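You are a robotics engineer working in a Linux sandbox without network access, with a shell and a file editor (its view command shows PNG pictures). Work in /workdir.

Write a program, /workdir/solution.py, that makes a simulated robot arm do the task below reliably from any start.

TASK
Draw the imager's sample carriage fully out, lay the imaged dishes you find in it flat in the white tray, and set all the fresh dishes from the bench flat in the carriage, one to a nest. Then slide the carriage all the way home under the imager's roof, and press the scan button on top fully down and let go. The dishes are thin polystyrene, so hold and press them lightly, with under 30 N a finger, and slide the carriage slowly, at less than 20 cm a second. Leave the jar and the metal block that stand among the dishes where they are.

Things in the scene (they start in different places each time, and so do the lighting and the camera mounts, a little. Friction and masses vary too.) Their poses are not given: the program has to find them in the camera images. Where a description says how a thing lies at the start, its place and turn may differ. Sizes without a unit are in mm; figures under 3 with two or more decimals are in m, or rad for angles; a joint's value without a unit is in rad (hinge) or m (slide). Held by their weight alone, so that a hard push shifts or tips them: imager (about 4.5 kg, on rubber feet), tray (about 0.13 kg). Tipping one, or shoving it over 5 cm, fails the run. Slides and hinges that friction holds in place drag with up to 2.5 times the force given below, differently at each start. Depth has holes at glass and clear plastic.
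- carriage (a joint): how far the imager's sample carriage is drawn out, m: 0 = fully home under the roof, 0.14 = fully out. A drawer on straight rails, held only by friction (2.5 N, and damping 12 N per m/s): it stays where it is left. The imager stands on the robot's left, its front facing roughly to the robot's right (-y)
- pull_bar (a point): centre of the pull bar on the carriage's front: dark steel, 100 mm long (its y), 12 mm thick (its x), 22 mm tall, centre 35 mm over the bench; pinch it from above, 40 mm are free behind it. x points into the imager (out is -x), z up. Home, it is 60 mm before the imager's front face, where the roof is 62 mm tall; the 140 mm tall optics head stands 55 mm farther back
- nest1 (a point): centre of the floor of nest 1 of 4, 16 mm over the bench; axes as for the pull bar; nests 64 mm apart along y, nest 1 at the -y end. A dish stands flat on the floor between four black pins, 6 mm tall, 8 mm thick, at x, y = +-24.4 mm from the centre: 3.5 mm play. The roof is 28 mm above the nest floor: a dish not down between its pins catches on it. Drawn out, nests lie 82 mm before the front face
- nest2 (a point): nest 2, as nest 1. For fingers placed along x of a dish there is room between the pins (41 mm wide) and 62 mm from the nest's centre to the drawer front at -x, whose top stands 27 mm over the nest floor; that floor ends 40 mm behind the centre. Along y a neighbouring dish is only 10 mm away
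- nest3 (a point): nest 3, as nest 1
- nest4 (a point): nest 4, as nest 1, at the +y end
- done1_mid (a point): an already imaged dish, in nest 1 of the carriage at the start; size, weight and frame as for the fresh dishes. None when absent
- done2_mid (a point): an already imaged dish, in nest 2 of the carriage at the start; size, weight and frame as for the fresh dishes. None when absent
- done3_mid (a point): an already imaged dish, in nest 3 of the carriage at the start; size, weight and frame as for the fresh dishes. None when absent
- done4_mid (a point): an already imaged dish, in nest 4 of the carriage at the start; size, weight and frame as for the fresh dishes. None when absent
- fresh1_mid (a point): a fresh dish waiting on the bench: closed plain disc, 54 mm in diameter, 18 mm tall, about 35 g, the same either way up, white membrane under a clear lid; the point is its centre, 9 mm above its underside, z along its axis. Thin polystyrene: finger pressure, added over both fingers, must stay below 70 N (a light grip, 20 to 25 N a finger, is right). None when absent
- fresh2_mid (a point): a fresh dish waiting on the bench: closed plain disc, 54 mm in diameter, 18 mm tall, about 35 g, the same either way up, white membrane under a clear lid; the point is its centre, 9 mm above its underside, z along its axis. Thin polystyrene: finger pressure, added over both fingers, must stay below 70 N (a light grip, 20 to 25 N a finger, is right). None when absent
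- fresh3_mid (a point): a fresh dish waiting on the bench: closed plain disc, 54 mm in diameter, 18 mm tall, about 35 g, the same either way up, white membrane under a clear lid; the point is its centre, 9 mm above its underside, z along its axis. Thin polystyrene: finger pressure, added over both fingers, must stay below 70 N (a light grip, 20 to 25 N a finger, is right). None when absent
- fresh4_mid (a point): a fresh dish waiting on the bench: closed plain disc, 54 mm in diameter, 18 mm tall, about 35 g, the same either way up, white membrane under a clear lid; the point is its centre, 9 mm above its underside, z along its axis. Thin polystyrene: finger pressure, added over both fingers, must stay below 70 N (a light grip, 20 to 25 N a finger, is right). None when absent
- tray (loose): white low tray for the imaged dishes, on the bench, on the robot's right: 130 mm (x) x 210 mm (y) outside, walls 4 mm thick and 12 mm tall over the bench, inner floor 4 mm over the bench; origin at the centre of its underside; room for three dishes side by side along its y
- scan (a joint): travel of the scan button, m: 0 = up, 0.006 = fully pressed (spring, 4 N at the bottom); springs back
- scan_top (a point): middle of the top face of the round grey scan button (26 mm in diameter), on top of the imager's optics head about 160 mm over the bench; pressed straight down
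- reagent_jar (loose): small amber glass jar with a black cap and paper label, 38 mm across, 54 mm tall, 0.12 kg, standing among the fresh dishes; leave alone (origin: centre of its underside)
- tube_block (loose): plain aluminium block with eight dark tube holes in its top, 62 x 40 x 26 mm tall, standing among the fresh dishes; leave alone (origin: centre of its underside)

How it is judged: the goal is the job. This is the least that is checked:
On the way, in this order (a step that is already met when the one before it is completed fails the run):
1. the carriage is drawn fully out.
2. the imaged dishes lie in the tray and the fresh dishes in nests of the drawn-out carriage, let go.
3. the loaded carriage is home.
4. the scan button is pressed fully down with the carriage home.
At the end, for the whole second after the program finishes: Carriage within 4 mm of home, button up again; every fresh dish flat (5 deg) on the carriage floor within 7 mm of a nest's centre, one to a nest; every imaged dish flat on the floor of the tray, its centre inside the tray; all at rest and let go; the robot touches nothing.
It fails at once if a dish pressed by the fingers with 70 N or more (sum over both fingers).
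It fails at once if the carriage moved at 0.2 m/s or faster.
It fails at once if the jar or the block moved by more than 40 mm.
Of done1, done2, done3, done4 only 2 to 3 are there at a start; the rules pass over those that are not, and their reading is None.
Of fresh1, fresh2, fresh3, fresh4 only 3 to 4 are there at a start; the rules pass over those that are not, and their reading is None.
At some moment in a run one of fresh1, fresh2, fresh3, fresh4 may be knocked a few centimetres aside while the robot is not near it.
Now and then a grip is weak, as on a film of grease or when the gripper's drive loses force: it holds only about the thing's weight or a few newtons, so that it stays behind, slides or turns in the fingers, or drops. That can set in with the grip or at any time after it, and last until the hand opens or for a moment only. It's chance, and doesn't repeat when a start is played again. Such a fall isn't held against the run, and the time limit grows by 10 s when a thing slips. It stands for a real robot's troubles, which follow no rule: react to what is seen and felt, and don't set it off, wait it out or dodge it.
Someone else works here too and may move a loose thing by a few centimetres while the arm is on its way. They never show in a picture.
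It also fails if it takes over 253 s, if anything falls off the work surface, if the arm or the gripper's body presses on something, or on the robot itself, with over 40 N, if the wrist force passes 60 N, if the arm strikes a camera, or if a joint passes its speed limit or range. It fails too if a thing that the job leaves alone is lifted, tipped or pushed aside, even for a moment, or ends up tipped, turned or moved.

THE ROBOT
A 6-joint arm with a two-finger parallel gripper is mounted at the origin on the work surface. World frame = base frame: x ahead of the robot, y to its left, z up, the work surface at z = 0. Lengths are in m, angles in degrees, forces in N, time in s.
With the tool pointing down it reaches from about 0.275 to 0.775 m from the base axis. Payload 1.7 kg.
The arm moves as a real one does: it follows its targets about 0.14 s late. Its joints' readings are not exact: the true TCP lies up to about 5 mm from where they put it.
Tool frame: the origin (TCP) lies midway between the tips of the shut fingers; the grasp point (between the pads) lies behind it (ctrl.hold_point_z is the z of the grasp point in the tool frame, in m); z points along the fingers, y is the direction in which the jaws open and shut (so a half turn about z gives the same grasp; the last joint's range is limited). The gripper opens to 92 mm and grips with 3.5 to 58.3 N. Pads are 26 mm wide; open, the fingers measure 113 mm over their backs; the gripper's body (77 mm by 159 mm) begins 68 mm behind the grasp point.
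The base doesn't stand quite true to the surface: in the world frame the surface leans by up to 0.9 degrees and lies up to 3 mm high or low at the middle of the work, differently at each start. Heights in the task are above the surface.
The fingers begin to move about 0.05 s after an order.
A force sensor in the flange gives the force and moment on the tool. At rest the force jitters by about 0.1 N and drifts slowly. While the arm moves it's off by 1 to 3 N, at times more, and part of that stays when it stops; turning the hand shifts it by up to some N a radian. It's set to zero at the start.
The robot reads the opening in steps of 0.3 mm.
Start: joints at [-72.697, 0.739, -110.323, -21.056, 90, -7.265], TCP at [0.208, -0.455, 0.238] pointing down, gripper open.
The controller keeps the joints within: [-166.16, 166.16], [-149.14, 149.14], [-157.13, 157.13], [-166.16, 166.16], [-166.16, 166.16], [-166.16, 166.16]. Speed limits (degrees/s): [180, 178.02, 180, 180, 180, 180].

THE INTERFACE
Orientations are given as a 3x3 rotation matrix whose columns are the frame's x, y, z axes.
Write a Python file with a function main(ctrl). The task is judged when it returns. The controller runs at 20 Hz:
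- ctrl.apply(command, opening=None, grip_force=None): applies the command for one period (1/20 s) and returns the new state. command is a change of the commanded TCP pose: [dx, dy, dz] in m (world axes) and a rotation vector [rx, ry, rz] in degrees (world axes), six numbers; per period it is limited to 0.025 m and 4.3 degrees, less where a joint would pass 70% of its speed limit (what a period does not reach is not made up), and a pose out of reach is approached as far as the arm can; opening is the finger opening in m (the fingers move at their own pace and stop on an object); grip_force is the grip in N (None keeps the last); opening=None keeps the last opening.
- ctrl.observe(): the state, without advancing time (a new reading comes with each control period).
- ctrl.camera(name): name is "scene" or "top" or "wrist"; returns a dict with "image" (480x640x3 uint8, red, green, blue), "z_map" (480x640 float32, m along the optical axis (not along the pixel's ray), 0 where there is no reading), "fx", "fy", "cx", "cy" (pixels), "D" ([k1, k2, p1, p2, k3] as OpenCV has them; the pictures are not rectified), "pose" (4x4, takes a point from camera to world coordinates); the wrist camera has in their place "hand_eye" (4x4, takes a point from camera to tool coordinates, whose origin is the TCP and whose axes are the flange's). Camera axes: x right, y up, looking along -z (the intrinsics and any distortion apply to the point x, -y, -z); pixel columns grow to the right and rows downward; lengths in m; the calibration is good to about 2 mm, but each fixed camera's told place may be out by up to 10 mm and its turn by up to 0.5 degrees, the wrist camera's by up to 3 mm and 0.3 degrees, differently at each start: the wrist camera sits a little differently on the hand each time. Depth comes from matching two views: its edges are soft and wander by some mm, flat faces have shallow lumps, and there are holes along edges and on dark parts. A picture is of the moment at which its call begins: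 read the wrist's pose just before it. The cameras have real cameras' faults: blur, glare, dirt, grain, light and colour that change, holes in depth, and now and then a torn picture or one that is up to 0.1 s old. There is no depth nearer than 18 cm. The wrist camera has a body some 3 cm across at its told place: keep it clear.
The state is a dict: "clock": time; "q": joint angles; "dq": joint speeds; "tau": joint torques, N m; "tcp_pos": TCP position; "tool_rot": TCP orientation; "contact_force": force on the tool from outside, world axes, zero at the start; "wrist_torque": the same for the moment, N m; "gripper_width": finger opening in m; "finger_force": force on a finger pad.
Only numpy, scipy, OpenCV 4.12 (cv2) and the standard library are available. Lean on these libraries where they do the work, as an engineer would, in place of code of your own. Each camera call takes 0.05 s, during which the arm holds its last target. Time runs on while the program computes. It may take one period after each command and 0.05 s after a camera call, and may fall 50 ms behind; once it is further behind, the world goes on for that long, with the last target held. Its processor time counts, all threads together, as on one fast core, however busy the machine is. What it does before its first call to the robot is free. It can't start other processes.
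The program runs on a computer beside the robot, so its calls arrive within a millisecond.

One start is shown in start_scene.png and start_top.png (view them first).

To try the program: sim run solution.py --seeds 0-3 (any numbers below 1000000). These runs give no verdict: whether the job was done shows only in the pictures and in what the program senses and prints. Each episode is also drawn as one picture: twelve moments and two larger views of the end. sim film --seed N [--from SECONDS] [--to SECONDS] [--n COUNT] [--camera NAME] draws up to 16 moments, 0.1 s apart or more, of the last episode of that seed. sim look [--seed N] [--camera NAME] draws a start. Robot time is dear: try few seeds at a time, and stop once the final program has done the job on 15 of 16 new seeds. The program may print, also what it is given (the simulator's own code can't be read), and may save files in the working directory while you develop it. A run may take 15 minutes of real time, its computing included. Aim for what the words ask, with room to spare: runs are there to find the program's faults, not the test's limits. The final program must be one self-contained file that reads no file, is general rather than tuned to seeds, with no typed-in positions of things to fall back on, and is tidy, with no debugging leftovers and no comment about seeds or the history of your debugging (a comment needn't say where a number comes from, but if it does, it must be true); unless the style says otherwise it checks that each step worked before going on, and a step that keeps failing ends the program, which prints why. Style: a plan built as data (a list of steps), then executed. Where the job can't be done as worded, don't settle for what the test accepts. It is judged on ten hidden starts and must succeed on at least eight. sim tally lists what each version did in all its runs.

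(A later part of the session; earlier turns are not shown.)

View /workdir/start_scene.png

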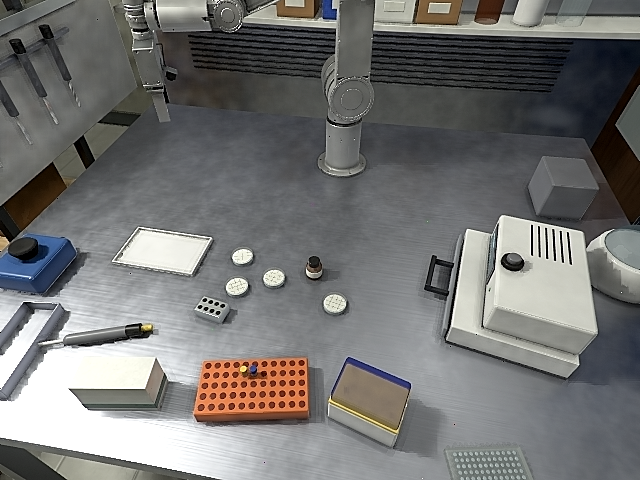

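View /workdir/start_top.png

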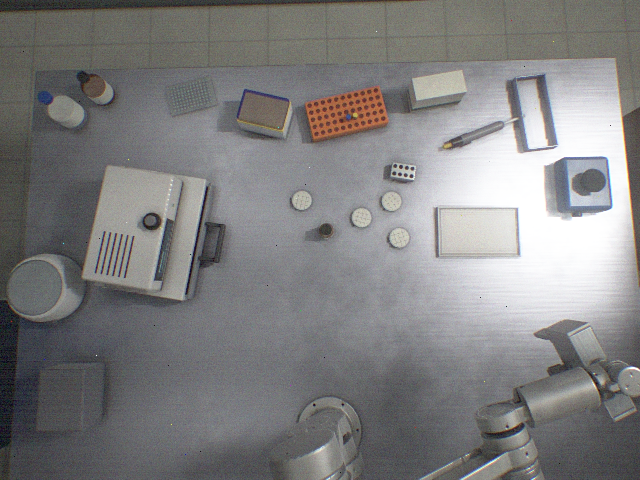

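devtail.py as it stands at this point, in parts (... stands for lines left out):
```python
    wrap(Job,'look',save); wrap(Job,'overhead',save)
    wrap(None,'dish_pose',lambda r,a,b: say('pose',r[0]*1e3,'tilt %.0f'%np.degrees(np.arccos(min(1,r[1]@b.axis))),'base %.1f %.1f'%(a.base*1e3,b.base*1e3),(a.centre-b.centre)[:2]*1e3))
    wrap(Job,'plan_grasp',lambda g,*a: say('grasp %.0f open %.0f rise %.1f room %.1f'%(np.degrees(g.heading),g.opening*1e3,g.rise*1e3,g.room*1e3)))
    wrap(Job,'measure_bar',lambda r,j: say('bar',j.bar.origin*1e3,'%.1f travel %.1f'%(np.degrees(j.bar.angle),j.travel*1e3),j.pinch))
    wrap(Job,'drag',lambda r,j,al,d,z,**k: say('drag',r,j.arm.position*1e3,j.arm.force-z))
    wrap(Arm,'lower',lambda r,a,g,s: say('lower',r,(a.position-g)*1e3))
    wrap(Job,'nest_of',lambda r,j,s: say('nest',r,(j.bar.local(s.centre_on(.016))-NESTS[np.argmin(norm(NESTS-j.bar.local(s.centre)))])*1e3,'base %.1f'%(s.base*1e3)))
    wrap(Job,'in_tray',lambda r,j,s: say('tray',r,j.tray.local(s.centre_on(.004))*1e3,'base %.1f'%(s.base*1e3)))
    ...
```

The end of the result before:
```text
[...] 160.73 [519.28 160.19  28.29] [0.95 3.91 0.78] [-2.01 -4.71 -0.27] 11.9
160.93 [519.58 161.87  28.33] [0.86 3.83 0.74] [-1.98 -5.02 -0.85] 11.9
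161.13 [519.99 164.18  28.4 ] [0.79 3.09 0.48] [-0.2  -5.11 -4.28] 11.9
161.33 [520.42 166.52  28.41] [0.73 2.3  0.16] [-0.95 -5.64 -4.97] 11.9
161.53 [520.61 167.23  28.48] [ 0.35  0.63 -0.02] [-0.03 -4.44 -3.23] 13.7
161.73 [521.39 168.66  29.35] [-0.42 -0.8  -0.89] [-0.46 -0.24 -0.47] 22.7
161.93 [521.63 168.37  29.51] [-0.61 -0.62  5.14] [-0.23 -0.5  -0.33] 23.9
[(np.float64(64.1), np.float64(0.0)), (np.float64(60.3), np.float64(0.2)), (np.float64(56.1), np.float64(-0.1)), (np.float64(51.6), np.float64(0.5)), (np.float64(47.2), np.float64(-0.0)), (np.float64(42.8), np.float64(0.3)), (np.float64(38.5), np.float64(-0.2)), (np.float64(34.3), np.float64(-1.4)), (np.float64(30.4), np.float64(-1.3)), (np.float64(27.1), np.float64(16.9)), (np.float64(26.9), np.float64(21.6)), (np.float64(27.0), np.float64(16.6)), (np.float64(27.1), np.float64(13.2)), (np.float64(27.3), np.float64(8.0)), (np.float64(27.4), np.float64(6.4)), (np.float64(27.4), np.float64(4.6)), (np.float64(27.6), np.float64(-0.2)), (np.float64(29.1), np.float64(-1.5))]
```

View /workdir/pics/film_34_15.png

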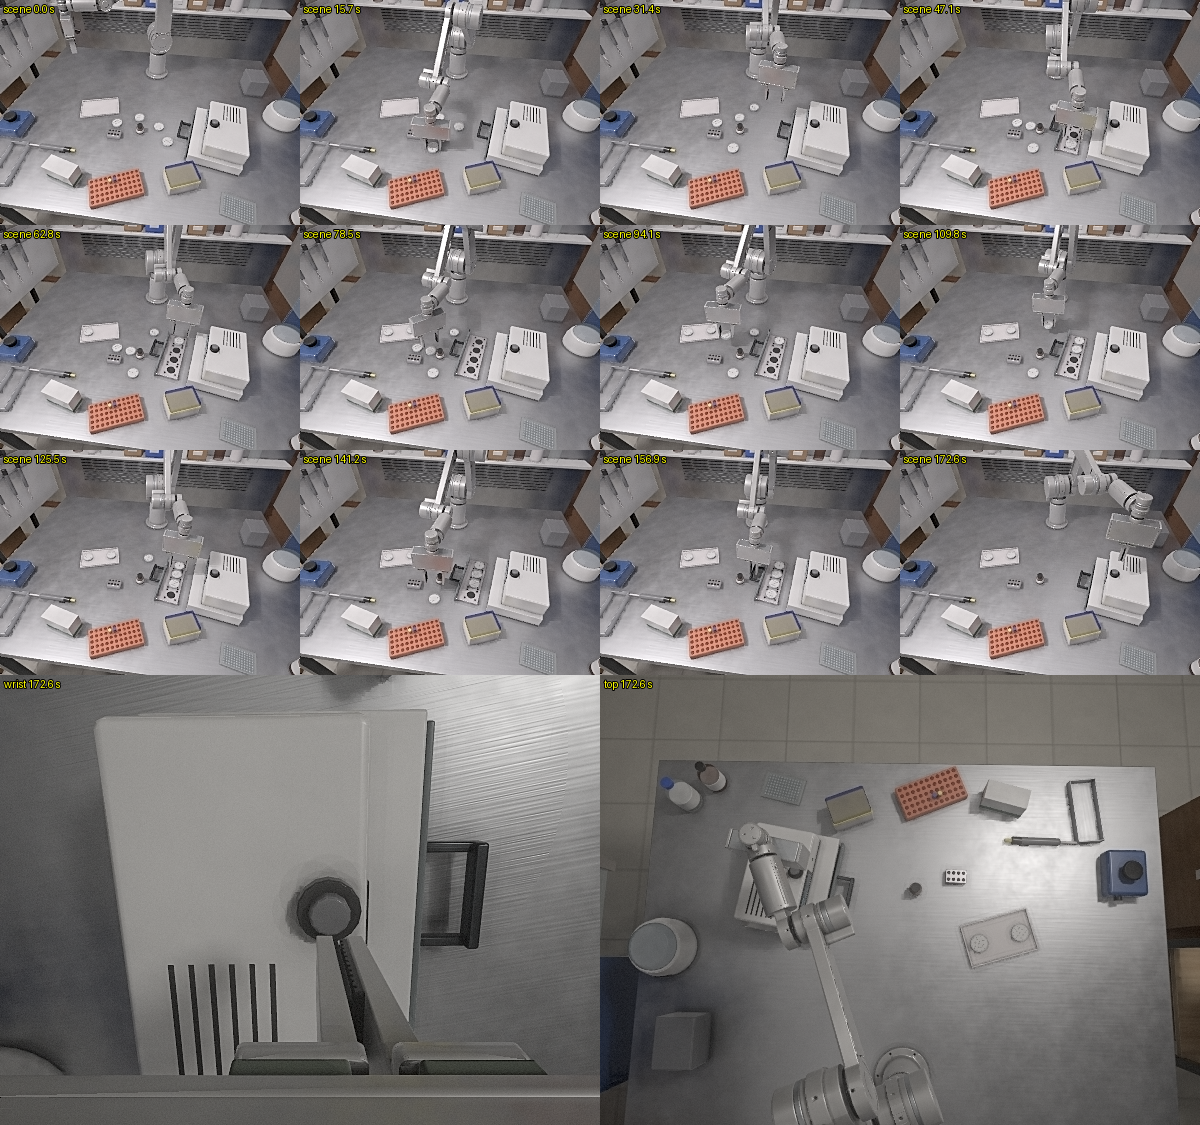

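```bash
cd /workdir; python3 - <<'E'
from rep import Ed
rep=Ed()
rep("TIP_FRONT_X = 0.0110 ","TIP_FRONT_X = 0.0124 ")
rep("0.0027, 0.0083   #","0.0012, 0.0098   #")
rep("LID_RADIUS, LID_HEIGHT = 0.0268","LID_RADIUS, LID_HEIGHT = 0.0267")
rep("REACH = (0.29, 0.77)","REACH = (0.285, 0.77)")
rep("0.145, 0.095, 0.230","0.145, 0.088, 0.230")
rep("BAR_THICKNESS = 0.012\n","BAR_THICKNESS = 0.012\nFLOOR_BOX = ((0.107, 0.0), (0.051, 0.137))\n")
rep("STROKE = 0.140\n","STROKE, AJAR = 0.140, 0.030\n")
rep('''class Impossible(''','''class Blocked(Trouble):
    """A dish is hidden, or the fingers have no room beside it."""


class Impossible(''')
rep('''    def obstacles(self, above=0.003):
        """Points on whatever stands on the bench, with wide holes taken for dish-high things."""''',
'''    def obstacles(self, above=0.003, floor=0.0):
        """Points on whatever stands on the bench; wide holes are taken for dishes lying on `floor`."""''')
rep("3 * columns, DISH_HEIGHT * 0.75)","3 * columns, floor + DISH_HEIGHT - LID_HEIGHT / 2)")
s=rep.s
a=s.index("def carriage_points("); b=s.index("def sweep_distance(")
rep(s[a:b],'''def rings(centres, radius):
    """Points on level circles around 3-D centres."""
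    return (np.reshape(centres, (-1, 1, 3)) + radius * np.pad(CIRCLE[::2], ((0, 0), (0, 1)))).reshape(-1, 3)


def handle_points(bar, bench):
    """Points on the carriage's handle and front, for a given place of the bar."""
    boxes = [np.add(centre, grid(half, 0.004).reshape(-1, 2)) for centre, half in (HANDLE_BOX, FRONT_BOX)]
    return bench.point(bar.world(np.vstack(boxes)), BAR_TOP)


''')
s=rep.s
a=s.index("@dataclass(eq=False)\nclass Dish"); b=s.index("@dataclass\nclass Step")
rep(s[a:b],'''@dataclass(eq=False)
class Dish:
    fresh: bool
    centre: np.ndarray
    lost: bool = False      # dropped, or not found where it was
    placed: bool = False    # seen lying where it belongs


class Job:
    """What is known of the scene, and the steps that act on it."""

    def __init__(self, ctrl):
        self.ctrl, self.arm = ctrl, Arm(ctrl)
        self.aside = (self.arm.position, self.arm.rotation)     # out of the overhead camera's way
        self.lenses = {name: Lens(ctrl.camera(name)) for name in ("top", "wrist")}
        self.hand_eye = self.hand_row = None
        self.bench = Bench()
        self.bar = self.tray = self.button = None
        self.travel = 0.0       # how far the carriage is drawn out
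        self.clutter = None     # points on all that stands on the bench, dishes aside
        self.dishes = []
        self.imaged = {}        # nest -> the dish found in it
        self.held = None
        self.hold = None        # the held dish's centre in the tool frame

    # -- seeing

    def shots(self, camera, count):
        return [self.ctrl.camera(camera) for _ in range(count)]

    def overhead(self):
        shots = self.shots("top", 3)
        return View(self.lenses["top"], shots, np.array(shots[0]["pose"]), Bench())

    def look(self):
        self.arm.settle()
        shots = self.shots("wrist", 1)
        tool = np.eye(4)
        tool[:3, :3], tool[:3, 3] = self.arm.rotation, self.arm.position
        shots += self.shots("wrist", 2)
        view = View(self.lenses["wrist"], shots, tool @ self.hand_eye, self.bench, self.hand_row)
        self.bench = view.bench
        return view

    def look_at(self, xy, heading, height=LOOK_HEIGHT, back=0.06):
        """Look from a little behind a spot, so that the fingers do not hide it."""
        standpoint = np.asarray(xy)[:2] - back * unit(heading)
        standpoint *= np.clip(norm(standpoint), *REACH) / norm(standpoint)
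        self.go(standpoint, height, heading)
        return self.look()

    def identify(self, view):
        """Match the dishes in view to the known ones, as {dish: sighting}.

        Imaged and fresh dishes look alike, so they are told apart by where they were last seen.
        """
        def cost(dish, sighting):
            apart = norm((sighting.centre - dish.centre)[:2])
            if dish.lost:
                return 0.05 + 0.05 * apart
            if apart < (0.025 if dish.placed else 0.08):
                return apart
            return min(0.1 + apart, 0.2)

        seen, known = find_dishes(view), self.others()
        costs = np.array([[cost(dish, sighting) for sighting in seen] for dish in known]).reshape(len(known), len(seen))
        return {known[i]: seen[j] for i, j in zip(*linear_sum_assignment(costs)) if costs[i, j] < 0.2}

    def recognise(self, view):
        """Identify the dishes in a wrist view and note where they are now."""
        found = self.identify(view)
        for dish, sighting in found.items():
            dish.placed &= bool(norm((sighting.centre - dish.centre)[:2]) < 0.008)
            dish.centre, dish.lost = sighting.centre, False
        return found

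    def find(self, dish):
        """Sight a dish: where it was last, or else wherever the overhead camera shows it."""
        for overhead_tried in (False, True):
            view = self.look_at(dish.centre, self.bar_heading if self.on_carriage(dish.centre) else 0.0)
            sighting = self.recognise(view).get(dish)
            if sighting is None:
                dish.lost = True
                sighting = self.recognise(view).get(dish)
            if sighting or overhead_tried:
                break
            self.arm.glide(*self.aside)
            self.arm.settle()
            rough = self.identify(self.overhead()).get(dish)
            if rough is None:
                break
            dish.centre = rough.centre
        if sighting is None:
            raise Blocked("the dish is not to be seen")
        return sighting

    def others(self, but=None):
        """The known dishes that are not in the hand."""
        return [dish for dish in self.dishes if dish is not self.held and dish is not but]

    def on_carriage(self, point):
        return box_distance(self.bar.local(point), FLOOR_BOX) < 0.004

    def floor_under(self, point):
        if self.on_carriage(point):
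            return NEST_FLOOR
        return TRAY_FLOOR if box_distance(self.tray.local(point), ((0, 0), TRAY_INNER)) < 0 else 0.0

    def nest_of(self, sighting):
        """The nest that a dish lies flat in, or None."""
        centre = self.bar.local(sighting.centre_on(NEST_FLOOR))
        offsets = norm(NESTS - centre)
        off_pins = norm(PINS - centre).min() > PIN_RADIUS + DISH_RADIUS + 0.0003
        return int(np.argmin(offsets)) if offsets.min() < 0.005 and off_pins and self.lies_on(sighting, NEST_FLOOR) else None

    def in_tray(self, sighting):
        inside = -box_distance(self.tray.local(sighting.centre_on(TRAY_FLOOR)), ((0, 0), TRAY_INNER))
        return inside > DISH_RADIUS and self.lies_on(sighting, TRAY_FLOOR)

    @staticmethod
    def lies_on(sighting, floor):
        """A height judged from an outline's size is only good to a few millimetres."""
        return -0.007 < sighting.base - floor < 0.0045

    # -- moving

    @property
    def bar_heading(self):
        """The heading that puts the jaws along the imager's x axis."""
        return self.bar.angle - np.pi / 2

    def rise(self, height):
        """Back straight out along the fingers, if the hand is lower than `height`."""
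        short = height - self.bench.height(self.arm.target)
        if short > 0.001:
            self.glide(self.arm.target - short * self.arm.target_rotation[:, 2], speed=0.25)

    def go(self, xy, height, heading):
        """Move over a spot, around tall things; a dish is not carried over things it would hit if it fell."""
        self.rise(min(height, CARRY_HEIGHT if self.held else LOOK_HEIGHT - 0.04))
        goal, heights = self.bench.point(xy, height), self.bench.height(self.clutter)
        hazards = [(self.clutter[heights > 0.07], 0.12, 100)] if height < HIGH else []
        if self.held:
            hazards += [(self.clutter[heights > 0.02], 0.065, 20),
                        (np.array([dish.centre for dish in self.others()]), 0.06, 4),
                        (self.bar.world([[0.015, -0.03], [0.015, 0.03]]), 0.06, 4)]
        bend = choose_bend(self.arm.target, goal, hazards) if norm(goal - self.arm.target) > 0.1 else None
        self.glide(goal, tool_rotation(heading, self.bench.up), CARRY_SPEED if self.held else TRAVEL_SPEED, bend)

    def glide(self, goal, rotation=None, speed=CARRY_SPEED, bend=None):
        """Move, stopping at once if the fingers close on nothing where a dish was."""
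        def dropped():
            return self.held is not None and self.arm.width < DISH_RADIUS

        if not self.arm.glide(goal, rotation, speed, bend, stop=dropped):
            self.lose()

    def lose(self):
        dish, self.held = self.held, None
        dish.centre, dish.lost = self.bench.point(self.arm.position, DISH_HEIGHT / 2), True
        self.arm.wait(0.5)
        raise Trouble("the dish slipped out of the fingers")

    # -- handling a dish

    def fetch(self, dish):
        """Get a dish into the hand with the carriage out, first making room around it if need be."""
        if self.travel < STROKE - 0.005:
            self.clear_way()
            self.draw_out()
        if self.held not in (None, dish):
            self.park()
        if self.held is None:
            self.pick_or_free(dish)

    def pick_or_free(self, dish):
        try:
            self.pick(dish)
        except Blocked:
            near_handle = norm(handle_points(self.bar, self.bench)[:, :2] - dish.centre[:2]).min() < 0.06
            neighbours = [other for other in self.others(dish) if norm(other.centre - dish.centre) < 0.085]
            if self.travel > AJAR + 0.01 and (dish.lost or near_handle and not self.on_carriage(dish.centre)):
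                self.slide(AJAR)
            elif neighbours:
                self.pick(min(neighbours, key=lambda other: norm(other.centre - dish.centre)))
                self.park()
            raise

    def pick(self, dish):
        dish.placed = False
        self.arm.tick(opening=GRASPS[0][0])
        far = self.find(dish)
        grasp = self.plan_grasp(dish, far, far.centre, far.axis)
        near = sight_dish(self.look_at(far.centre, grasp.heading, max(far.base, 0) + 0.085, back=0.02), far.centre)
        if near is None or norm((near.centre - far.centre)[:2]) > 0.006:
            raise Trouble("the dish has moved")
        centre, axis = dish_pose(far, near)
        floor = self.floor_under(centre)
        if axis @ near.axis < 0.99:
            grasp = self.plan_grasp(dish, far, centre, axis)
        elif self.lies_on(near, floor):
            centre = near.centre_on(floor)

        tips = centre + axis * (grasp.rise - DISH_HEIGHT / 2)
        self.arm.tick(opening=grasp.opening)
        self.glide(tips + 0.055 * axis, tool_rotation(grasp.heading, axis))
        self.arm.settle()
        if not self.arm.lower(tips, 0.003):
            raise Trouble("a finger touched something beside the dish")
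        self.arm.set_fingers(2 * DISH_RADIUS - 0.002, DISH_GRIP, speed=0.06)
        self.arm.set_fingers(0.0, speed=2.0)
        if abs(self.arm.width - 2 * DISH_RADIUS) > 0.004 or self.arm.grip < DISH_GRIP / 2:
            self.arm.set_fingers(grasp.opening)
            raise Trouble("the grip on the dish is not firm")
        self.held = dish
        self.hold = (centre - self.arm.position) @ self.arm.rotation * [1, 0, 1]

    def plan_grasp(self, dish, sighting, centre, axis):
        view, level, floor = sighting.view, axis @ sighting.axis > 0.99, self.floor_under(centre)
        if level and self.lies_on(sighting, floor):
            centre = sighting.centre_on(floor)
        seen = view.obstacles(above=0.003 if level else -0.002, floor=floor)
        seen = seen[norm(np.cross(seen - centre, axis)) > DISH_RADIUS + 0.005]
        if level:   # the pins are blurred in the depth picture; their known shape is used instead
            seen = seen[~self.on_carriage(seen) | (view.bench.height(seen) > NEST_FLOOR + PIN_HEIGHT + 0.003)]
        obstacles = np.vstack([
            seen, self.clutter[self.bench.height(self.clutter) > 0.075],
            rings(view.bench.point(self.bar.world(PINS), NEST_FLOOR + PIN_HEIGHT), PIN_RADIUS),
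            rings([other.centre + [0, 0, DISH_HEIGHT / 2] for other in self.others(dish) if not other.lost], DISH_RADIUS)])
        grasp = choose_grasp(obstacles, centre, axis, self.bar_heading if self.on_carriage(centre) else 0.0)
        if grasp.room < 0.0015:
            raise Blocked("there is no room for the fingers beside the dish")
        return grasp

    def held_true(self, view):
        """Whether the dish still sits in the fingers as it was gripped, judged by its front edge."""
        to_world = view.turn @ self.hand_eye[:3, :3].T
        centre = view.eye + to_world @ (self.hold - self.hand_eye[:3, 3])
        front = Sighting(view, hole_edge(view, centre, unit(np.radians(np.linspace(-95, -45, 20)))), centre, -to_world[:, 2])
        gaps = front.gaps(centre, front.axis, DISH_HEIGHT) + BASE_INSET
        gaps = gaps[gaps < 0.005]       # where another dish lies behind it, the edge does not show
        shift = np.percentile(gaps, 25) if len(gaps) > 7 else 0.0
        if shift < -0.009 and self.arm.grip < DISH_GRIP / 2 or self.arm.width < DISH_RADIUS:
            self.lose()
        return abs(shift) < 0.0016 and abs(self.arm.width - 2 * DISH_RADIUS) < 0.0025

    def check_hold(self, view):
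        if not self.held_true(view):
            self.park()
            raise Trouble("the dish shifted in the fingers and was set down")

    def put(self, xy, floor, heading, slow_part=0.009):
        """Set the held dish down, let go and look at it; returns its sighting."""
        dish, up = self.held, self.bench.up
        rotation = tool_rotation(heading, up)
        centre = self.bench.point(xy, floor + DISH_HEIGHT / 2)
        tips = centre - rotation @ self.hold + 0.0006 * up
        self.glide(tips + (0.062 - floor) * up, rotation)
        self.arm.settle()
        if self.arm.width < DISH_RADIUS:
            self.lose()
        self.arm.lower(tips, slow_part, stop=lambda: self.arm.width < DISH_RADIUS)
        if self.arm.width < DISH_RADIUS:
            self.lose()
        self.arm.set_fingers(2 * DISH_RADIUS + 0.010, speed=0.08)
        self.held, dish.centre = None, centre
        sighting = self.recognise(self.look_at(xy, heading, floor + 0.095, back=0.03)).get(dish)
        if sighting is None:
            dish.lost = True
            raise Trouble("the dish is not where it was set down")
        return sighting

    def park(self):
        """Set the held dish down on free bench before the imager, out of the carriage's way."""
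        here, home = self.arm.position[:2], self.bar.shifted(self.travel)
        spots = here + grid((0.4, 0.4), 0.02).reshape(-1, 2)
        spots = spots[(spots[:, 0] > REACH[0] + 0.04) & (norm(spots) < REACH[1] - 0.1) & (home.local(spots)[:, 0] < 0)]
        taken = np.vstack([self.clutter, rings([dish.centre for dish in self.others()], DISH_RADIUS)])
        room = np.min([cKDTree(taken[:, :2]).query(spots)[0], sweep_distance(home, spots),
                       box_distance(self.tray.local(spots), ((0, 0), TRAY_INNER))], axis=0)
        spot = spots[np.argmax(np.minimum(room, 0.085) - 0.05 * norm(spots - here))]
        view = self.look_at(spot, 0.0, CARRY_HEIGHT + 0.02)
        slow_part = 0.005 if self.held_true(view) else 0.024
        seen = view.obstacles()
        seen = seen[norm(seen[:, :2] - self.arm.position[:2]) > 0.075]
        spots = spot + grid((0.02, 0.02), 0.01).reshape(-1, 2)
        room = cKDTree(seen[:, :2]).query(spots)[0]
        if room.max() < 0.048:
            self.clutter = np.vstack([self.clutter, seen])
            raise Trouble("there is no free bench here to set the dish on")
        self.put(spots[np.argmax(np.minimum(room, 0.06) - 0.1 * norm(spots - spot))], 0.0, 0.0, slow_part)

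    # -- handling the carriage and the tray

    def carry_along(self, dishes, before, after):
        for dish in dishes:
            dish.centre = np.append(after.world(before.local(dish.centre)), dish.centre[2])

    def move_bar(self, bar):
        self.carry_along([dish for dish in self.others() if self.on_carriage(dish.centre)], self.bar, bar)
        self.travel -= self.bar.local(bar.origin)[0]
        self.bar = bar

    def measure_bar(self):
        self.arm.tick(opening=BAR_OPENING)
        view = self.look_at(self.bar.origin, self.bar_heading, back=0.04)
        self.move_bar(find_bar(view, self.bar))
        if self.travel < STROKE / 2:
            self.travel = carriage_travel(view, self.bar)
        return view

    def look_at_nests(self, pair):
        view = self.look_at(self.bar.world(NESTS[list(pair)].mean(axis=0)), self.bar_heading, back=0.05)
        self.bar = find_nests(view, self.bar)
        return view

    def measure_tray(self):
        for _ in range(3):
            view = self.look_at(self.tray.origin, self.tray.angle, LOOK_HEIGHT - 0.025)
            before, self.tray = self.tray, find_tray(view, self.tray)
            self.carry_along([dish for dish in self.imaged.values() if dish.placed], before, self.tray)
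            if norm(self.tray.origin - before.origin) < 0.025:
                return view
        raise Trouble("the tray's place is uncertain")

    def before_carriage(self, points):
        """Those points that lie on things standing before the carriage, not on the carriage itself."""
        local = self.bar.local(points)
        return points[(local[:, 0] < FRONT_BOX[0][0] - 0.018) & (box_distance(local, HANDLE_BOX) > 0.009)]

    def slide(self, goal):
        """Pinch the bar, slide the carriage to the travel `goal`, let go and measure the result."""
        obstacles = self.before_carriage(self.measure_bar().obstacles())
        rotation = tool_rotation(self.bar_heading, self.bench.up)
        out = self.bar.shifted(self.travel - STROKE)
        rooms = [hand_room(obstacles, self.bench.point(out.world([0, y]), height), rotation, 0.0, BAR_OPENING)
                 for y, height in BAR_PINCHES]
        y, height = BAR_PINCHES[np.argmax(np.minimum(rooms, 0.006))]
        self.glide(self.bench.point(self.bar.world([0, y]), BAR_TOP + 0.02), rotation)
        self.arm.settle()
        if not self.arm.lower(self.bench.point(self.bar.world([0, y]), height), 0.002):
            raise Trouble("a finger touched something beside the pull bar")
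        zero = self.arm.tare()
        self.arm.set_fingers(BAR_THICKNESS - 0.002, BAR_GRIP, speed=0.04)
        self.arm.set_fingers(0.0, speed=2.0)
        start, sign = self.arm.position, -1 if goal == STROKE else 1
        along = self.bench.point(self.bar.world([sign, 0]), 0) - self.bench.point(self.bar.origin, 0)
        mishap = self.drag(along, sign * (self.travel - goal), zero, to_stop=goal != AJAR)
        self.move_bar(self.bar.shifted(sign * (self.arm.position - start) @ along))
        self.arm.set_fingers(max(BAR_OPENING - 0.004, self.arm.width), speed=0.05)
        self.rise(CARRY_HEIGHT)
        self.measure_bar()
        if mishap:
            raise Trouble(mishap)
        if abs(self.travel - goal) > (0.002 if goal == 0 else 0.005):
            raise Trouble(f"the carriage stands {1000 * self.travel:.0f} mm out, not {1000 * goal:.0f} mm")

    def drag(self, along, distance, zero, to_stop):
        """Move the pinched bar, yielding sideways; returns what went wrong, or None."""
        start, speed, drags = self.arm.position, 0.0, []
        for _ in range(300):
            force = self.arm.force - zero
            resistance = -force @ along
            left = distance - (self.arm.position - start) @ along
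            if abs(self.arm.width - BAR_THICKNESS) > 0.003:
                return "the grip on the pull bar gave way"
            running = np.median(drags) if len(drags) > 5 else 8.0
            if resistance > running + (6 if left < 0.005 else 11):
                self.arm.tick(0.5 * along * ((self.arm.position - self.arm.target) @ along))
                return None if left < 0.005 else "the carriage caught on something"
            if left < (-0.008 if to_stop else 0.0):
                return "the carriage's end stop was not felt" if to_stop else None
            if speed > 0.02:
                drags.append(resistance)
            speed = min(speed + 0.006, SLIDE_SPEED, max(0.008, 2.2 * (left - 0.004)))
            sideways = force + resistance * along
            self.arm.tick(along * speed * PERIOD + np.clip(2e-5 * sideways, -0.0003, 0.0003))
        return "the carriage does not move"

    def in_the_way(self, obstacles):
        """The dishes that the carriage would push or hem in on its way out."""
        home = self.bar.shifted(self.travel)
        standing = obstacles[self.bench.height(obstacles) > DISH_HEIGHT + 0.004]
        for dish in self.others():
            standing = standing[norm(standing - dish.centre) > DISH_RADIUS + 0.005]
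        if (sweep_distance(home, standing) < -0.002).sum() > 10:
            raise Trouble("something that must be left alone stands in the carriage's way")

        def blocks(dish):
            distance = sweep_distance(home, dish.centre)
            if not DISH_RADIUS + 0.008 < distance < 0.07:
                return distance < 0.07
            around = obstacles[norm(obstacles[:, :2] - dish.centre[:2]) > DISH_RADIUS + 0.005]
            around = np.vstack([around, handle_points(home.shifted(-STROKE), self.bench)])
            return choose_grasp(around, dish.centre, self.bench.up, 0.0).room < 0.005

        return [dish for dish in self.others() if not dish.placed and not self.on_carriage(dish.centre) and blocks(dish)]

    # -- the plan's steps

    def calibrate(self):
        self.hand_eye, self.hand_row = calibrate_wrist(self.lenses["wrist"], self.shots("wrist", 5), self.arm.width)

    def survey(self):
        view = self.overhead()
        self.bar, self.button = rough_imager(view)
        self.tray = rough_tray(view, Frame(np.array([np.mean(REACH), -np.mean(REACH) / 2]), 0.0))
        self.dishes = [Dish(True, self.bench.point(s.centre, DISH_HEIGHT / 2)) for s in find_dishes(view)]
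        if not 3 <= len(self.dishes) <= len(NESTS):
            raise Trouble(f"{len(self.dishes)} fresh dishes are in view")
        points = view.obstacles(above=0.011)
        heights = view.bench.height(points)
        keep = (heights < BUTTON_TOP + 0.01) & (norm(points[:, :2]) > REACH[0] / 2) & (norm(points[:, :2]) < 1.0)
        keep &= box_distance(self.bar.local(points), HANDLE_BOX) > 0.015
        for dish in self.dishes:
            keep &= norm(points[:, :2] - dish.centre[:2]) > DISH_RADIUS + 0.008
        self.clutter = self.bench.point(points[keep], heights[keep])

    def clear_way(self):
        """Move aside any dish that is in the carriage's way."""
        if self.held:
            self.park()
        for _ in range(len(NESTS)):
            points = []
            for y in (0.085, -0.085):
                spot = self.bar.world([self.travel - STROKE / 2, y])
                view = self.look_at(spot, self.bar_heading, LOOK_HEIGHT + 0.03, back=0.055)
                self.recognise(view)
                points.append(view.obstacles())
            self.recognise(self.measure_bar())
            blockers = self.in_the_way(self.before_carriage(np.vstack(points)))
            if not blockers:
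                return
            for dish in blockers:
                self.pick_or_free(dish)
                self.park()
        raise Trouble("a dish stays in the carriage's way")

    def draw_out(self):
        self.slide(STROKE)

    def read_nests(self):
        """Note which nests hold imaged dishes."""
        for pair in NEST_PAIRS[::-1]:
            for sighting in find_dishes(self.look_at_nests(pair)):
                offsets = norm(NESTS - self.bar.local(sighting.centre))
                if offsets.min() < 0.015 and np.argmin(offsets) in pair:
                    self.imaged[int(np.argmin(offsets))] = Dish(False, sighting.centre)
        if not 2 <= len(self.imaged) <= len(TRAY_SLOTS):
            raise Trouble(f"{len(self.imaged)} imaged dishes are in view")
        self.dishes += self.imaged.values()

    def unload(self, nest):
        """Lay the dish that was found in this nest, if any, in the tray."""
        dish = self.imaged.get(nest)
        if dish is None or dish.placed:
            return
        self.fetch(dish)
        view = self.measure_tray()
        self.check_hold(view)
        self.recognise(view)
        spots = np.vstack([TRAY_SLOTS, grid((0.012, 0.070), 0.004).reshape(-1, 2)])
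        room = -box_distance(spots, ((0, 0), TRAY_INNER)) - DISH_RADIUS
        fingers = ((0, 0), (DISH_RADIUS + 0.005 + FINGER_THICKNESS, FINGER_HALF_WIDTH))
        for other in self.others():
            offsets = self.tray.local(other.centre) - spots
            room = np.min([room, norm(offsets) - 2 * DISH_RADIUS, box_distance(offsets, fingers) - DISH_RADIUS], axis=0)
        if room.max() < 0.002:
            raise Trouble("there is no room in the tray")
        spot = self.tray.world(spots[np.argmax(np.minimum(room, 0.006))])
        if not self.in_tray(self.put(spot, TRAY_FLOOR, self.tray.angle - np.pi / 2)):
            raise Trouble("the dish does not lie flat in the tray")
        dish.placed = True

    def load(self):
        """Put the next fresh dish, if any is left, in a free nest; a dropped or badly lying one comes first."""
        waiting = [dish for dish in self.dishes if dish.fresh and not dish.placed]
        if not waiting:
            return
        dish = min(waiting, key=lambda d: (d is not self.held, not d.lost, not self.on_carriage(d.centre),
                                           norm(self.bar.local(d.centre))))
        self.fetch(dish)
        nest = self.free_nests()[0]
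        view = self.look_at(self.bar.world(NESTS[nest]), self.bar_heading, CARRY_HEIGHT + 0.005)
        self.check_hold(view)
        self.bar = find_nests(view, self.bar)
        self.recognise(view)
        if nest not in self.free_nests():
            raise Trouble("the nest is not free")
        sighting = self.put(self.bar.world(NESTS[nest]), NEST_FLOOR, self.bar_heading)
        self.bar = find_nests(sighting.view, self.bar)
        if self.nest_of(sighting) is None:
            raise Trouble("the dish is not down between its pins")
        dish.placed = True

    def free_nests(self):
        taken = self.bar.local([dish.centre for dish in self.others()])
        free = [n for n, nest in enumerate(NESTS) if norm(taken - nest).min() > 2 * DISH_RADIUS + 0.002]
        if not free:
            self.park()
            raise Trouble("no nest is free")
        return free

    def check_dishes(self):
        """Put right any dish that has been disturbed, and see that all lie where they belong."""
        for nest in self.imaged:
            self.unload(nest)
        for _ in NESTS:
            self.load()
        good = set()
        for pair in NEST_PAIRS:
            found = self.recognise(self.look_at_nests(pair))
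            good |= {dish for dish, sighting in found.items() if dish.fresh and self.nest_of(sighting) in pair}
        view = self.overhead()
        tray = rough_tray(view, self.tray)
        margins = [-box_distance(tray.local(s.centre), ((0, 0), TRAY_INNER)) for s in find_dishes(view)]
        if sum(margin > DISH_RADIUS + 0.002 for margin in margins) == len(self.imaged):
            good |= set(self.imaged.values())
        else:
            found = self.recognise(self.measure_tray())
            good |= {dish for dish, sighting in found.items() if not dish.fresh and self.in_tray(sighting)}
        for dish in self.dishes:
            dish.placed = dish in good
        if len(good) < len(self.dishes):
            raise Trouble("a dish is out of place")

    def slide_home(self):
        self.slide(0.0)

    def press_scan(self):
        self.arm.tick(opening=0.0, grip_force=BAR_GRIP)
        self.rise(HIGH)
        top = find_button(self.look_at(self.button, self.bar_heading, HIGH, back=0.0), self.button)
        up = self.bench.up
        self.glide(top + 0.012 * up)
        self.arm.settle()
        zero = self.arm.tare()
        self.glide(top + 0.001 * up, speed=0.03)
        force, depth = 0.0, 0.0
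        while force < BUTTON_FORCE + 3 and depth < 2 * BUTTON_TRAVEL:
            self.arm.tick(-up * PERIOD * (0.006 if depth < BUTTON_TRAVEL - 0.002 else 0.0025))
            force, depth = (self.arm.force - zero) @ up, (top - self.arm.position) @ up
        self.arm.wait(0.25)
        self.arm.back_off()
        self.rise(HIGH)
        if force < BUTTON_FORCE + 3 or depth < BUTTON_TRAVEL - 0.001:
            raise Trouble(f"the button stopped after {1000 * depth:.1f} mm, at {force:.1f} N")
        if abs(find_button(self.look(), self.button)[2] - top[2]) > 0.002:
            raise Trouble("the button did not come up again")


''')
rep("BUTTON_TRAVEL = 0.006","BUTTON_TRAVEL, BUTTON_FORCE = 0.006, 4.0")
rep("PINS = np.array(","NEST_PAIRS = ((0, 1), (2, 3))               # what the wrist camera takes in at one look\nPINS = np.array(")
rep("for opening, rise in ((0.068, 0.005), (0.062, 0.005), (0.064, 0.0105)):","for opening, rise in GRASPS:")
rep("BAR_OPENING = 0.028\n","# Grasps on a dish, best first, as (opening, height of the tips above its underside).\nGRASPS = ((0.068, 0.005), (0.062, 0.005), (0.064, 0.0105))\nBAR_OPENING = 0.028\n")
rep('''    def tick(self, shift''','''    @property
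    def grip(self):
        return self.ctrl.observe()["finger_force"]

    def tick(self, shift''')
rep('''    def lower(self, goal, slow_part):
        """Come down on `goal`, creeping the last part; False if something was touched on the way."""''','''    def lower(self, goal, slow_part, stop=lambda: False):
        """Come down on `goal`, creeping the last part; False if a touch or `stop()` ended it early."""''')
rep("return (self.force - zero) @ up > 4.5","return (self.force - zero) @ up > 4.5 or stop()")
rep('''    def carry_along(self, dishes''','''    @staticmethod
    def carry_along(dishes''')
rep=Ed('devtail.py')
rep(",j.pinch))","))")
rep("lambda r,a,g,s: say('lower'","lambda r,a,g,s,**k: say('lower'")
E
time ./dev.sh 1,10,19,17
```

```text
seed 1: ran (134.4 s, 1.35 s of it while the program computed)
  peaks (forces smoothed over 0.04 s; joint_speed as a share of its limit): {'wrist_N': 23.3, 'joint_speed': 0.46}; upsets: ['fresh3 knocked at 37.2 s']
  printed:
    TAG runs/0.3554_0.0072
       0.4 s  done: calibrate the wrist camera
       0.7 s  done: survey the bench
          [5.7] bar [493.8 171.2] 99.9 travel -0.1
       5.8 s  done: clear the carriage's way
          [6.6] bar [493.9 171.1] 100.0 travel -0.0
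          [8.6] lower True [ 0.4 -0.2  1.1]
          [13.7] drag None [519.   33.5  28.3] [-3.4 13.3  1.8]
          [15.9] bar [518.9  34.2] 99.7 travel 139.1
      15.9 s  done: draw the carriage out
      18.2 s  done: find the imaged dishes
      18.2 s  done: empty nest 1 into the tray
          [19.1] grasp 10 open 68 rise 5.0 room 6.9
          [20.0] pose [530.4 155.4  21.7] tilt 0 base 15.7 14.8 [ 0.  -0.1]
          [22.2] lower True [ 0.  -0.2  0.6]
          [26.4] held True [-0.  -0.  -3.4] w 53.0 20 [-0.9 -1.2 -1.  -1.1 -0.4]
          [30.7] lower False [0.1 0.3 0.7]
          [32.3] tray True [  0.2 -63.7] base 4.4
      32.3 s  done: empty nest 2 into the tray
          [35.0] grasp 10 open 68 rise 5.0 room 6.4
          [36.0] pose [464.7 142.6  23. ] tilt 0 base 14.7 14.9 [-0.2 -0.2]
          [38.2] lower True [-0.  -0.2  0.6]
          [42.2] held True [-0.  -0.  -3.4] w 53.0 20 [-0.9 -1.  -1.  -1.3 -0.9]
          [46.3] lower True [-0.5  0.4 -0. ]
          [48.0] tray True [-0.4 64.8] base 3.7
      48.0 s  done: empty nest 3 into the tray
          [50.5] grasp 10 open 68 rise 5.0 room 7.7
          [51.5] pose [403.4 130.5  24.7] tilt 0 base 16.1 15.7 [-0.1  0. ]
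          [53.7] lower True [ 0.1 -0.2  0.6]
          [57.7] held True [-0.1 -0.  -3.4] w 53.0 20 [-1.3 -1.2 -1.3 -1.  -0.9]
          [61.9] lower True [-0.2  0.4  0.1]
          [63.5] tray True [-0.2  0.6] base 5.1
      63.5 s  done: empty nest 4 into the tray
          [65.8] grasp 30 open 68 rise 5.0 room 14.8
          [66.9] pose [459.8 -13.9   7. ] tilt 0 base -0.9 -1.4 [0.1 0.2]
          [69.2] lower True [-0.6  0.   0.3]
          [72.0] held True [ 0.1 -0.  -3.5] w 53.3 20 [-1.  -0.9 -1.1 -0.8 -1. ]
          [74.5] lower True [-0.1 -0.3  0.4]
          [76.1] nest 0 [-0.4  0.2] base 14.9
      76.1 s  done: load fresh dish 1, if there is one
          [77.6] grasp 8 open 68 rise 5.0 room 16.3
          [78.6] pose [541.5 -57.1   6.5] tilt 0 base -0.1 -0.5 [-0.1  0.1]
          [80.8] lower True [-0.7 -0.   0.1]
          [83.8] held True [ 0.1 -0.  -3.5] w 53.3 20 [-1.  -1.3 -1.1 -1.2 -0.8]
          [86.2] lower True [-0.1 -0.4  0.3]
          [87.9] nest 1 [-0.4  0.2] base 15.8
      87.9 s  done: load fresh dish 2, if there is one
          [89.4] grasp 0 open 68 rise 5.0 room 100.0
          [90.5] pose [394.5 -32.7   9.5] tilt 0 base 0.1 0.1 [ 0.1 -0. ]
          [92.8] lower True [-0.4 -0.1  0.4]
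          [95.2] held True [ 0.  -0.  -3.6] w 53.3 20 [-0.6 -1.2 -1.1 -1.1 -0.4]
          [97.7] lower True [-0.1 -0.2  0.3]
          [99.3] nest 2 [-0.5 -0.1] base 15.7
      99.3 s  done: load fresh dish 3, if there is one
          [100.9] grasp 0 open 68 rise 5.0 room 100.0
          [101.8] pose [703.6 -79.3   4. ] tilt 0 base -0.4 -0.3 [-0.4 -0. ]
          [104.1] lower True [-0.6 -0.1 -0.1]
          [107.9] held True [ 0.  -0.  -3.5] w 53.3 20 [-1.  -1.2 -1.1 -1.1 -0.8]
          [110.6] lower True [-0.1 -0.4  0.3]
          [112.3] nest 3 [-0.5 -0.4] base 14.8
     112.3 s  done: load fresh dish 4, if there is one
          [113.5] nest 1 [-0.5  0.1] base 15.0
          [113.5] nest 0 [-0.4  0. ] base 13.9
          [114.7] nest 2 [-0.5 -0. ] base 14.9
          [114.7] nest 3 [-0.5 -0.3] base 14.6
     114.9 s  done: check the nests and the tray
          [116.2] bar [519.1  34.2] 99.7 travel 137.8
          [118.3] lower True [ 0.4 -0.2  1.1]
          [123.6] drag None [493.9 170.7  28.8] [ -0.2 -13.9   1.3]
          [125.7] bar [493.6 171. ] 99.9 travel -0.0
     125.7 s  done: slide the carriage home
     133.1 s  done: press the scan button
    The job is done.
seed 10: ran (117.91 s, 0.71 s of it while the program computed)
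  peaks (forces smoothed over 0.04 s; joint_speed as a share of its limit): {'wrist_N': 14.84, 'joint_speed': 0.45}; upsets: ['fresh2 knocked at 15.1 s']
  printed:
    TAG runs/0.3919_-0.0145
       0.4 s  done: calibrate the wrist camera
       0.6 s  done: survey the bench
          [5.7] bar [487.1 155.3] 81.2 travel 0.2
       5.7 s  done: clear the carriage's way
          [6.4] bar [486.6 155.3] 81.3 travel 0.2
          [8.5] lower True [ 0.4 -0.2  1. ]
          [13.5] drag None [467.3  16.7  30.5] [ 4.7 12.5 -1.1]
          [15.7] bar [467.6  17.5] 81.2 travel 139.3
      15.7 s  done: draw the carriage out
      18.1 s  done: find the imaged dishes
      18.1 s  done: empty nest 1 into the tray
      18.1 s  done: empty nest 2 into the tray
          [19.5] grasp -9 open 68 rise 5.0 room 6.5
          [20.5] pose [450.6 138.1  25.2] tilt 0 base 15.9 15.0 [-0.1 -0.1]
          [22.7] lower True [ 0.3 -1.   0.6]
          [27.1] held True [-0.2 -0.  -3.4] w 53.0 20 [-1.3 -1.7 -1.4 -1.5 -1.1]
          [31.3] lower True [-0.   0.   0.5]
          [33.0] tray True [  0.3 -63.5] base 4.7
      33.0 s  done: empty nest 3 into the tray
          [35.9] grasp -9 open 68 rise 5.0 room 6.2
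          [37.0] pose [386.8 145.   25.6] tilt 0 base 15.4 14.6 [ 0.3 -0. ]
          [39.2] lower True [ 0.4 -0.8  0.7]
          [43.5] held True [-0.2 -0.  -3.4] w 53.0 20 [-1.3 -1.1 -1.5 -1.2 -1.4]
          [47.6] lower True [-0.4  0.3 -0. ]
          [49.3] tray True [-0.1 64.6] base 3.9
      49.3 s  done: empty nest 4 into the tray
          [51.5] grasp 0 open 68 rise 5.0 room 100.0
          [52.5] pose [ 445.7 -131.2    7.5] tilt 0 base -0.7 -1.4 [0.3 0.2]
          [54.8] lower True [-0.6  0.1  0.2]
          [58.5] held True [-0.  -0.  -3.5] w 53.3 20 [-1.  -1.1 -1.  -1.2 -0.6]
          [61.0] lower True [-0.  -0.7  0.3]
          [62.7] nest 0 [-0.8  0.2] base 14.7
      62.7 s  done: load fresh dish 1, if there is one
          [64.7] grasp 0 open 68 rise 5.0 room 47.9
          [65.7] pose [ 568.3 -250.8    5.8] tilt 0 base 0.1 -0.5 [-0.   0.2]
          [67.9] lower True [-0.4  0.2  0.1]
      68.8 s  try 1 to load fresh dish 2, if there is one failed: the grip on the dish is not firm
          [70.5] grasp 0 open 68 rise 5.0 room 47.4
          [71.5] pose [ 568.6 -250.3    6. ] tilt 0 base -0.2 -0.3 [-0.1  0.2]
          [73.7] lower True [-0.4  0.2  0.1]
          [78.0] held True [-0.  -0.  -3.5] w 53.3 20 [-1.4 -1.2 -1.3 -1.3 -1. ]
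          [80.5] lower True [-0.  -0.7  0.4]
          [82.2] nest 1 [-0.7  0.1] base 15.7
      82.2 s  done: load fresh dish 2, if there is one
          [84.3] grasp 0 open 68 rise 5.0 room 100.0
          [85.3] pose [ 651.  -251.3    5.3] tilt 0 base 1.6 0.2 [-0.1  0.2]
          [87.5] lower True [-0.4  0.1  0. ]
          [91.8] held True [-0.  -0.  -3.5] w 53.3 20 [-0.9 -1.2 -1.1 -1.1 -0.6]
          [94.3] lower True [ 0.  -0.7  0.4]
          [95.9] nest 2 [-0.9 -0.4] base 16.6
      95.9 s  done: load fresh dish 3, if there is one
      95.9 s  done: load fresh dish 4, if there is one
          [97.2] nest 1 [-0.7 -0.2] base 15.5
          [97.2] nest 0 [-0.5 -0. ] base 14.2
          [98.6] nest 2 [-1.  -0.3] base 16.8
      98.8 s  done: check the nests and the tray
          [100.0] bar [467.6  17.4] 81.8 travel 138.0
          [102.0] lower True [ 0.4 -0.4  1. ]
          [107.2] drag None [487.1 154.6  30.9] [ -6.4 -11.9   5.5]
          [109.4] bar [486.6 155.2] 81.6 travel 0.2
     109.4 s  done: slide the carriage home
     116.5 s  done: press the scan button
    The job is done.
seed 19: ran (140.56 s, 0.76 s of it while the program computed)
  peaks (forces smoothed over 0.04 s; joint_speed as a share of its limit): {'wrist_N': 15.88, 'joint_speed': 0.45}; upsets: ['fresh4 knocked at 11.5 s']
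  printed:
    TAG runs/0.3665_-0.0101
       0.4 s  done: calibrate the wrist camera
       0.6 s  done: survey the bench
          [5.7] bar [493.  189.8] 78.8 travel -0.0
       5.7 s  done: clear the carriage's way
          [6.3] bar [493.  189.5] 79.0 travel 0.1
          [8.3] lower True [ 0.3 -0.3  1. ]
          [13.3] drag None [468.9  52.2  27.8] [ 3.3 13.2 -7.2]
          [15.5] bar [468.6  52.5] 79.1 travel 139.3
      15.5 s  done: draw the carriage out
      17.9 s  done: find the imaged dishes
          [18.7] grasp -11 open 68 rise 5.0 room 7.2
          [19.6] pose [582.7 150.9  23.9] tilt 0 base 16.4 16.3 [-0.1 -0.4]
          [21.9] lower True [-0.4 -0.8  0.1]
          [26.9] held True [-0.3 -0.  -3.5] w 53.3 20 [-1.1 -1.4 -1.2 -1.3 -0.7]
          [31.1] lower True [-0.  -0.1  0.3]
          [32.8] tray True [ -0.2 -64.3] base 4.8
      32.8 s  done: empty nest 1 into the tray
      32.8 s  done: empty nest 2 into the tray
          [36.1] grasp -11 open 68 rise 5.0 room 7.2
          [37.1] pose [456.6 173.   22.1] tilt 0 base 14.7 15.0 [ 0.2 -0.4]
          [39.3] lower True [-0.7 -0.8  0. ]
          [44.1] held True [-0.3 -0.  -3.4] w 53.3 20 [-1.1 -1.  -1.3 -1.3 -1.2]
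          [48.3] lower True [-0.1 -0.   0.3]
          [49.9] tray True [-0.4 64. ] base 4.4
      49.9 s  done: empty nest 3 into the tray
          [52.8] grasp -11 open 68 rise 5.0 room 7.1
          [53.8] pose [394.6 183.9  23.3] tilt 0 base 17.0 16.4 [-0.  -0.5]
          [56.0] lower True [-0.  -0.6  0.5]
          [60.8] held True [-0.2 -0.  -3.5] w 53.3 20 [-1.2 -1.5 -1.7 -1.4 -1.1]
          [65.0] lower True [-0.1 -0.1  0.3]
          [66.6] tray True [-0.3  0. ] base 5.8
      66.6 s  done: empty nest 4 into the tray
          [69.3] grasp 0 open 68 rise 5.0 room 21.7
          [70.3] pose [498.2 -82.2   5.3] tilt 0 base 0.0 -0.4 [ 0.3 -0.2]
          [72.5] lower True [-0.1 -0.2  0.5]
          [76.0] held True [-0.1 -0.  -3.4] w 53.3 20 [-1.3 -1.2 -1.5 -1.5 -1.4]
          [78.5] lower True [-0.4 -0.5  0.1]
          [80.1] nest 0 [-1.4  0.4] base 15.0
      80.1 s  done: load fresh dish 1, if there is one
          [81.4] grasp 0 open 68 rise 5.0 room 100.0
          [82.5] pose [632.   -8.1   6.7] tilt 0 base 0.2 0.0 [ 0.2 -0.3]
          [84.7] lower True [-0.  -0.1  0.5]
          [87.6] held True [-0.1 -0.  -3.4] w 53.3 20 [-1.7 -1.6 -1.4 -1.5 -0.9]
          [90.1] lower True [-0.5 -0.6  0. ]
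          [91.7] nest 1 [-1.3  0.3] base 15.8
      91.7 s  done: load fresh dish 2, if there is one
          [93.6] grasp 0 open 68 rise 5.0 room 100.0
          [94.7] pose [ 443.6 -178.7    4.9] tilt 0 base 0.5 0.4 [ 0.3 -0.2]
          [97.0] lower True [-0.1 -0.1  0.5]
          [100.5] held True [-0.1 -0.  -3.4] w 53.3 20 [-1.3 -1.5 -1.4 -1.1 -1.1]
          [103.0] lower True [-0.6 -0.6  0. ]
          [104.6] nest 2 [-1.4  0.3] base 15.7
     104.6 s  done: load fresh dish 3, if there is one
          [106.8] grasp 0 open 68 rise 5.0 room 56.7
          [107.8] pose [ 674.8 -229.9    5.9] tilt 0 base 1.0 0.9 [-0.1 -0.1]
          [110.0] lower True [-0.  -0.1  0.5]
          [114.6] held True [-0.1 -0.  -3.4] w 53.3 20 [-1.3 -1.5 -1.4 -1.5 -0.9]
          [117.1] lower True [-0.4 -0.5  0.1]
          [118.7] nest 3 [-0.5 -0.2] base 16.1
     118.7 s  done: load fresh dish 4, if there is one
          [120.0] nest 0 [-0.8 -0. ] base 14.2
          [120.0] nest 1 [-1.2  0.1] base 15.1
          [121.4] nest 2 [-1.2  0.3] base 15.9
          [121.4] nest 3 [-0.7 -0.1] base 16.9
     121.6 s  done: check the nests and the tray
          [122.9] bar [468.7  52.4] 79.2 travel 137.6
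          [124.9] lower True [ 0.5 -0.3  1.1]
          [130.2] drag None [493.2 189.5  28.5] [ -7.1 -11.6   8. ]
          [132.4] bar [492.9 189.5] 79.2 travel 0.1
     132.4 s  done: slide the carriage home
     139.2 s  done: press the scan button
    The job is done.
seed 17: ran (141.06 s, 1.01 s of it while the program computed)
  peaks (forces smoothed over 0.04 s; joint_speed as a share of its limit): {'wrist_N': 22.28, 'joint_speed': 0.46}; upsets: ['fresh3 knocked at 37.3 s']
  printed:
    TAG runs/0.3733_0.0033
       0.4 s  done: calibrate the wrist camera
       0.6 s  done: survey the bench
          [5.8] bar [533.1 150.2] 86.2 travel -0.2
          [7.3] grasp 0 open 68 rise 5.0 room 32.1
          [8.2] pose [683.5 100.5   9.4] tilt 0 base 0.5 0.3 [-0.2 -0.5]
          [10.4] lower True [-0.2 -0.9  0.2]
          [13.0] held True [-0.2 -0.  -3.4] w 53.3 20 [-1.2 -1.2 -1.5 -1.  -0.9]
          [15.6] lower True [-0.2 -0.2  0.3]
          [21.8] bar [533.3 150.3] 86.3 travel -0.3
      21.8 s  done: clear the carriage's way
          [22.4] bar [533.1 150.2] 86.4 travel -0.2
          [24.4] lower True [ 0.4 -0.3  1. ]
          [29.5] drag None [526.1  10.9  29.3] [ 2.3 14.9  0.9]
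          [31.7] bar [526.   11.3] 86.0 travel 138.8
      31.7 s  done: draw the carriage out
      34.3 s  done: find the imaged dishes
      34.3 s  done: empty nest 1 into the tray
          [35.3] grasp -4 open 68 rise 5.0 room 6.7
          [36.3] pose [565.7 127.6  25.2] tilt 0 base 15.6 15.7 [-0.3 -0.4]
          [38.5] lower True [ 0.  -0.9  0.4]
          [42.2] held True [ 0.  -0.  -3.5] w 53.3 20 [-1.4 -1.4 -1.4 -1.4 -1. ]
          [46.5] lower True [ 0.  -0.2  0.6]
          [48.1] tray True [ -0.1 -63.9] base 4.9
      48.1 s  done: empty nest 2 into the tray
          [50.6] grasp -4 open 68 rise 5.0 room 5.2
          [51.6] pose [497.3 128.3  23.8] tilt 0 base 15.6 14.3 [ 0.1 -0.4]
          [53.9] lower True [-0.1 -0.9  0.4]
          [58.6] held True [ 0.1 -0.  -3.6] w 53.3 20 [-1.3 -1.1 -1.5 -1.5 -1.1]
          [62.9] lower False [ 1.  -1.6  0.6]
          [64.5] tray True [ 0.8 62.8] base 4.1
      64.5 s  done: empty nest 3 into the tray
          [67.2] grasp -4 open 68 rise 5.0 room 6.8
          [68.2] pose [435.4 133.5  25.6] tilt 0 base 17.1 15.9 [-0.2 -0.4]
          [70.5] lower True [ 0.4 -1.8  0.1]
          [74.5] held True [-0.4 -0.  -3.9] w 53.3 20 [-1.4 -1.6 -1.3 -1.5 -1. ]
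          [78.5] lower True [ 0.4 -1.2  0.2]
          [80.2] tray True [ 0.2 -0.8] base 5.3
      80.2 s  done: empty nest 4 into the tray
          [82.8] grasp 0 open 68 rise 5.0 room 21.0
          [83.8] pose [478.7 -58.6   8.3] tilt 0 base 1.2 0.7 [-0.1 -0.3]
          [86.0] lower True [ 0.1 -1.1 -0. ]
          [89.1] held True [-0.4 -0.  -3.9] w 53.3 20 [-1.1 -1.7 -1.1 -1.6 -0.8]
          [91.8] lower True [ 0.2 -1.7 -0.3]
          [93.5] nest 0 [-2.1  0.1] base 16.2
      93.5 s  done: load fresh dish 1, if there is one
          [94.8] grasp 0 open 68 rise 5.0 room 100.0
          [95.8] pose [643.4 -40.3   6.6] tilt 0 base 0.2 -1.0 [ 0.  -0.4]
          [98.0] lower True [-0.1 -1.1 -0.3]
          [100.8] held True [-0.3 -0.  -3.9] w 53.3 20 [-1.1 -1.3 -1.6 -1.1 -1. ]
          [103.3] lower True [ 0.1 -1.6 -0.3]
          [104.9] nest 1 [-1.9 -0.1] base 15.6
     104.9 s  done: load fresh dish 2, if there is one
          [106.9] grasp 0 open 68 rise 5.0 room 13.3
          [107.9] pose [ 542.  -256.5    4. ] tilt 0 base -0.3 -0.9 [ 0.2 -0.1]
          [110.1] lower True [ 0.1 -1.  -0.2]
          [114.5] held True [-0.4 -0.  -3.9] w 53.3 20 [-1.1 -1.3 -1.4 -1.1 -1. ]
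          [117.1] lower True [ 0.1 -1.6 -0.3]
          [118.8] nest 2 [-2.1 -0.2] base 14.9
     118.8 s  done: load fresh dish 3, if there is one
     118.8 s  done: load fresh dish 4, if there is one
          [120.0] nest 0 [-1.8 -0.2] base 16.6
          [120.0] nest 1 [-2.1 -0.2] base 15.8
          [121.5] nest 2 [-1.9 -0.3] base 15.1
     121.7 s  done: check the nests and the tray
          [122.9] bar [526.4  11.3] 86.1 travel 136.6
          [125.0] lower True [ 0.6 -1.2  0.5]
          [130.5] drag None [533.9 150.1  30.5] [ -4.8 -14.1   3.8]
          [132.7] bar [533.3 150.4] 86.0 travel -0.2
     132.7 s  done: slide the carriage home
     139.7 s  done: press the scan button
    The job is done.
seed 1 drawn, picture: /workdir/pics/film_38_1.png
seed 10 drawn, picture: /workdir/pics/film_38_10.png
seed 17 drawn, picture: /workdir/pics/film_38_17.png
seed 19 drawn, picture: /workdir/pics/film_38_19.png
4 run

real	4m11.350s
user	0m0.103s
sys	0m0.023s
```

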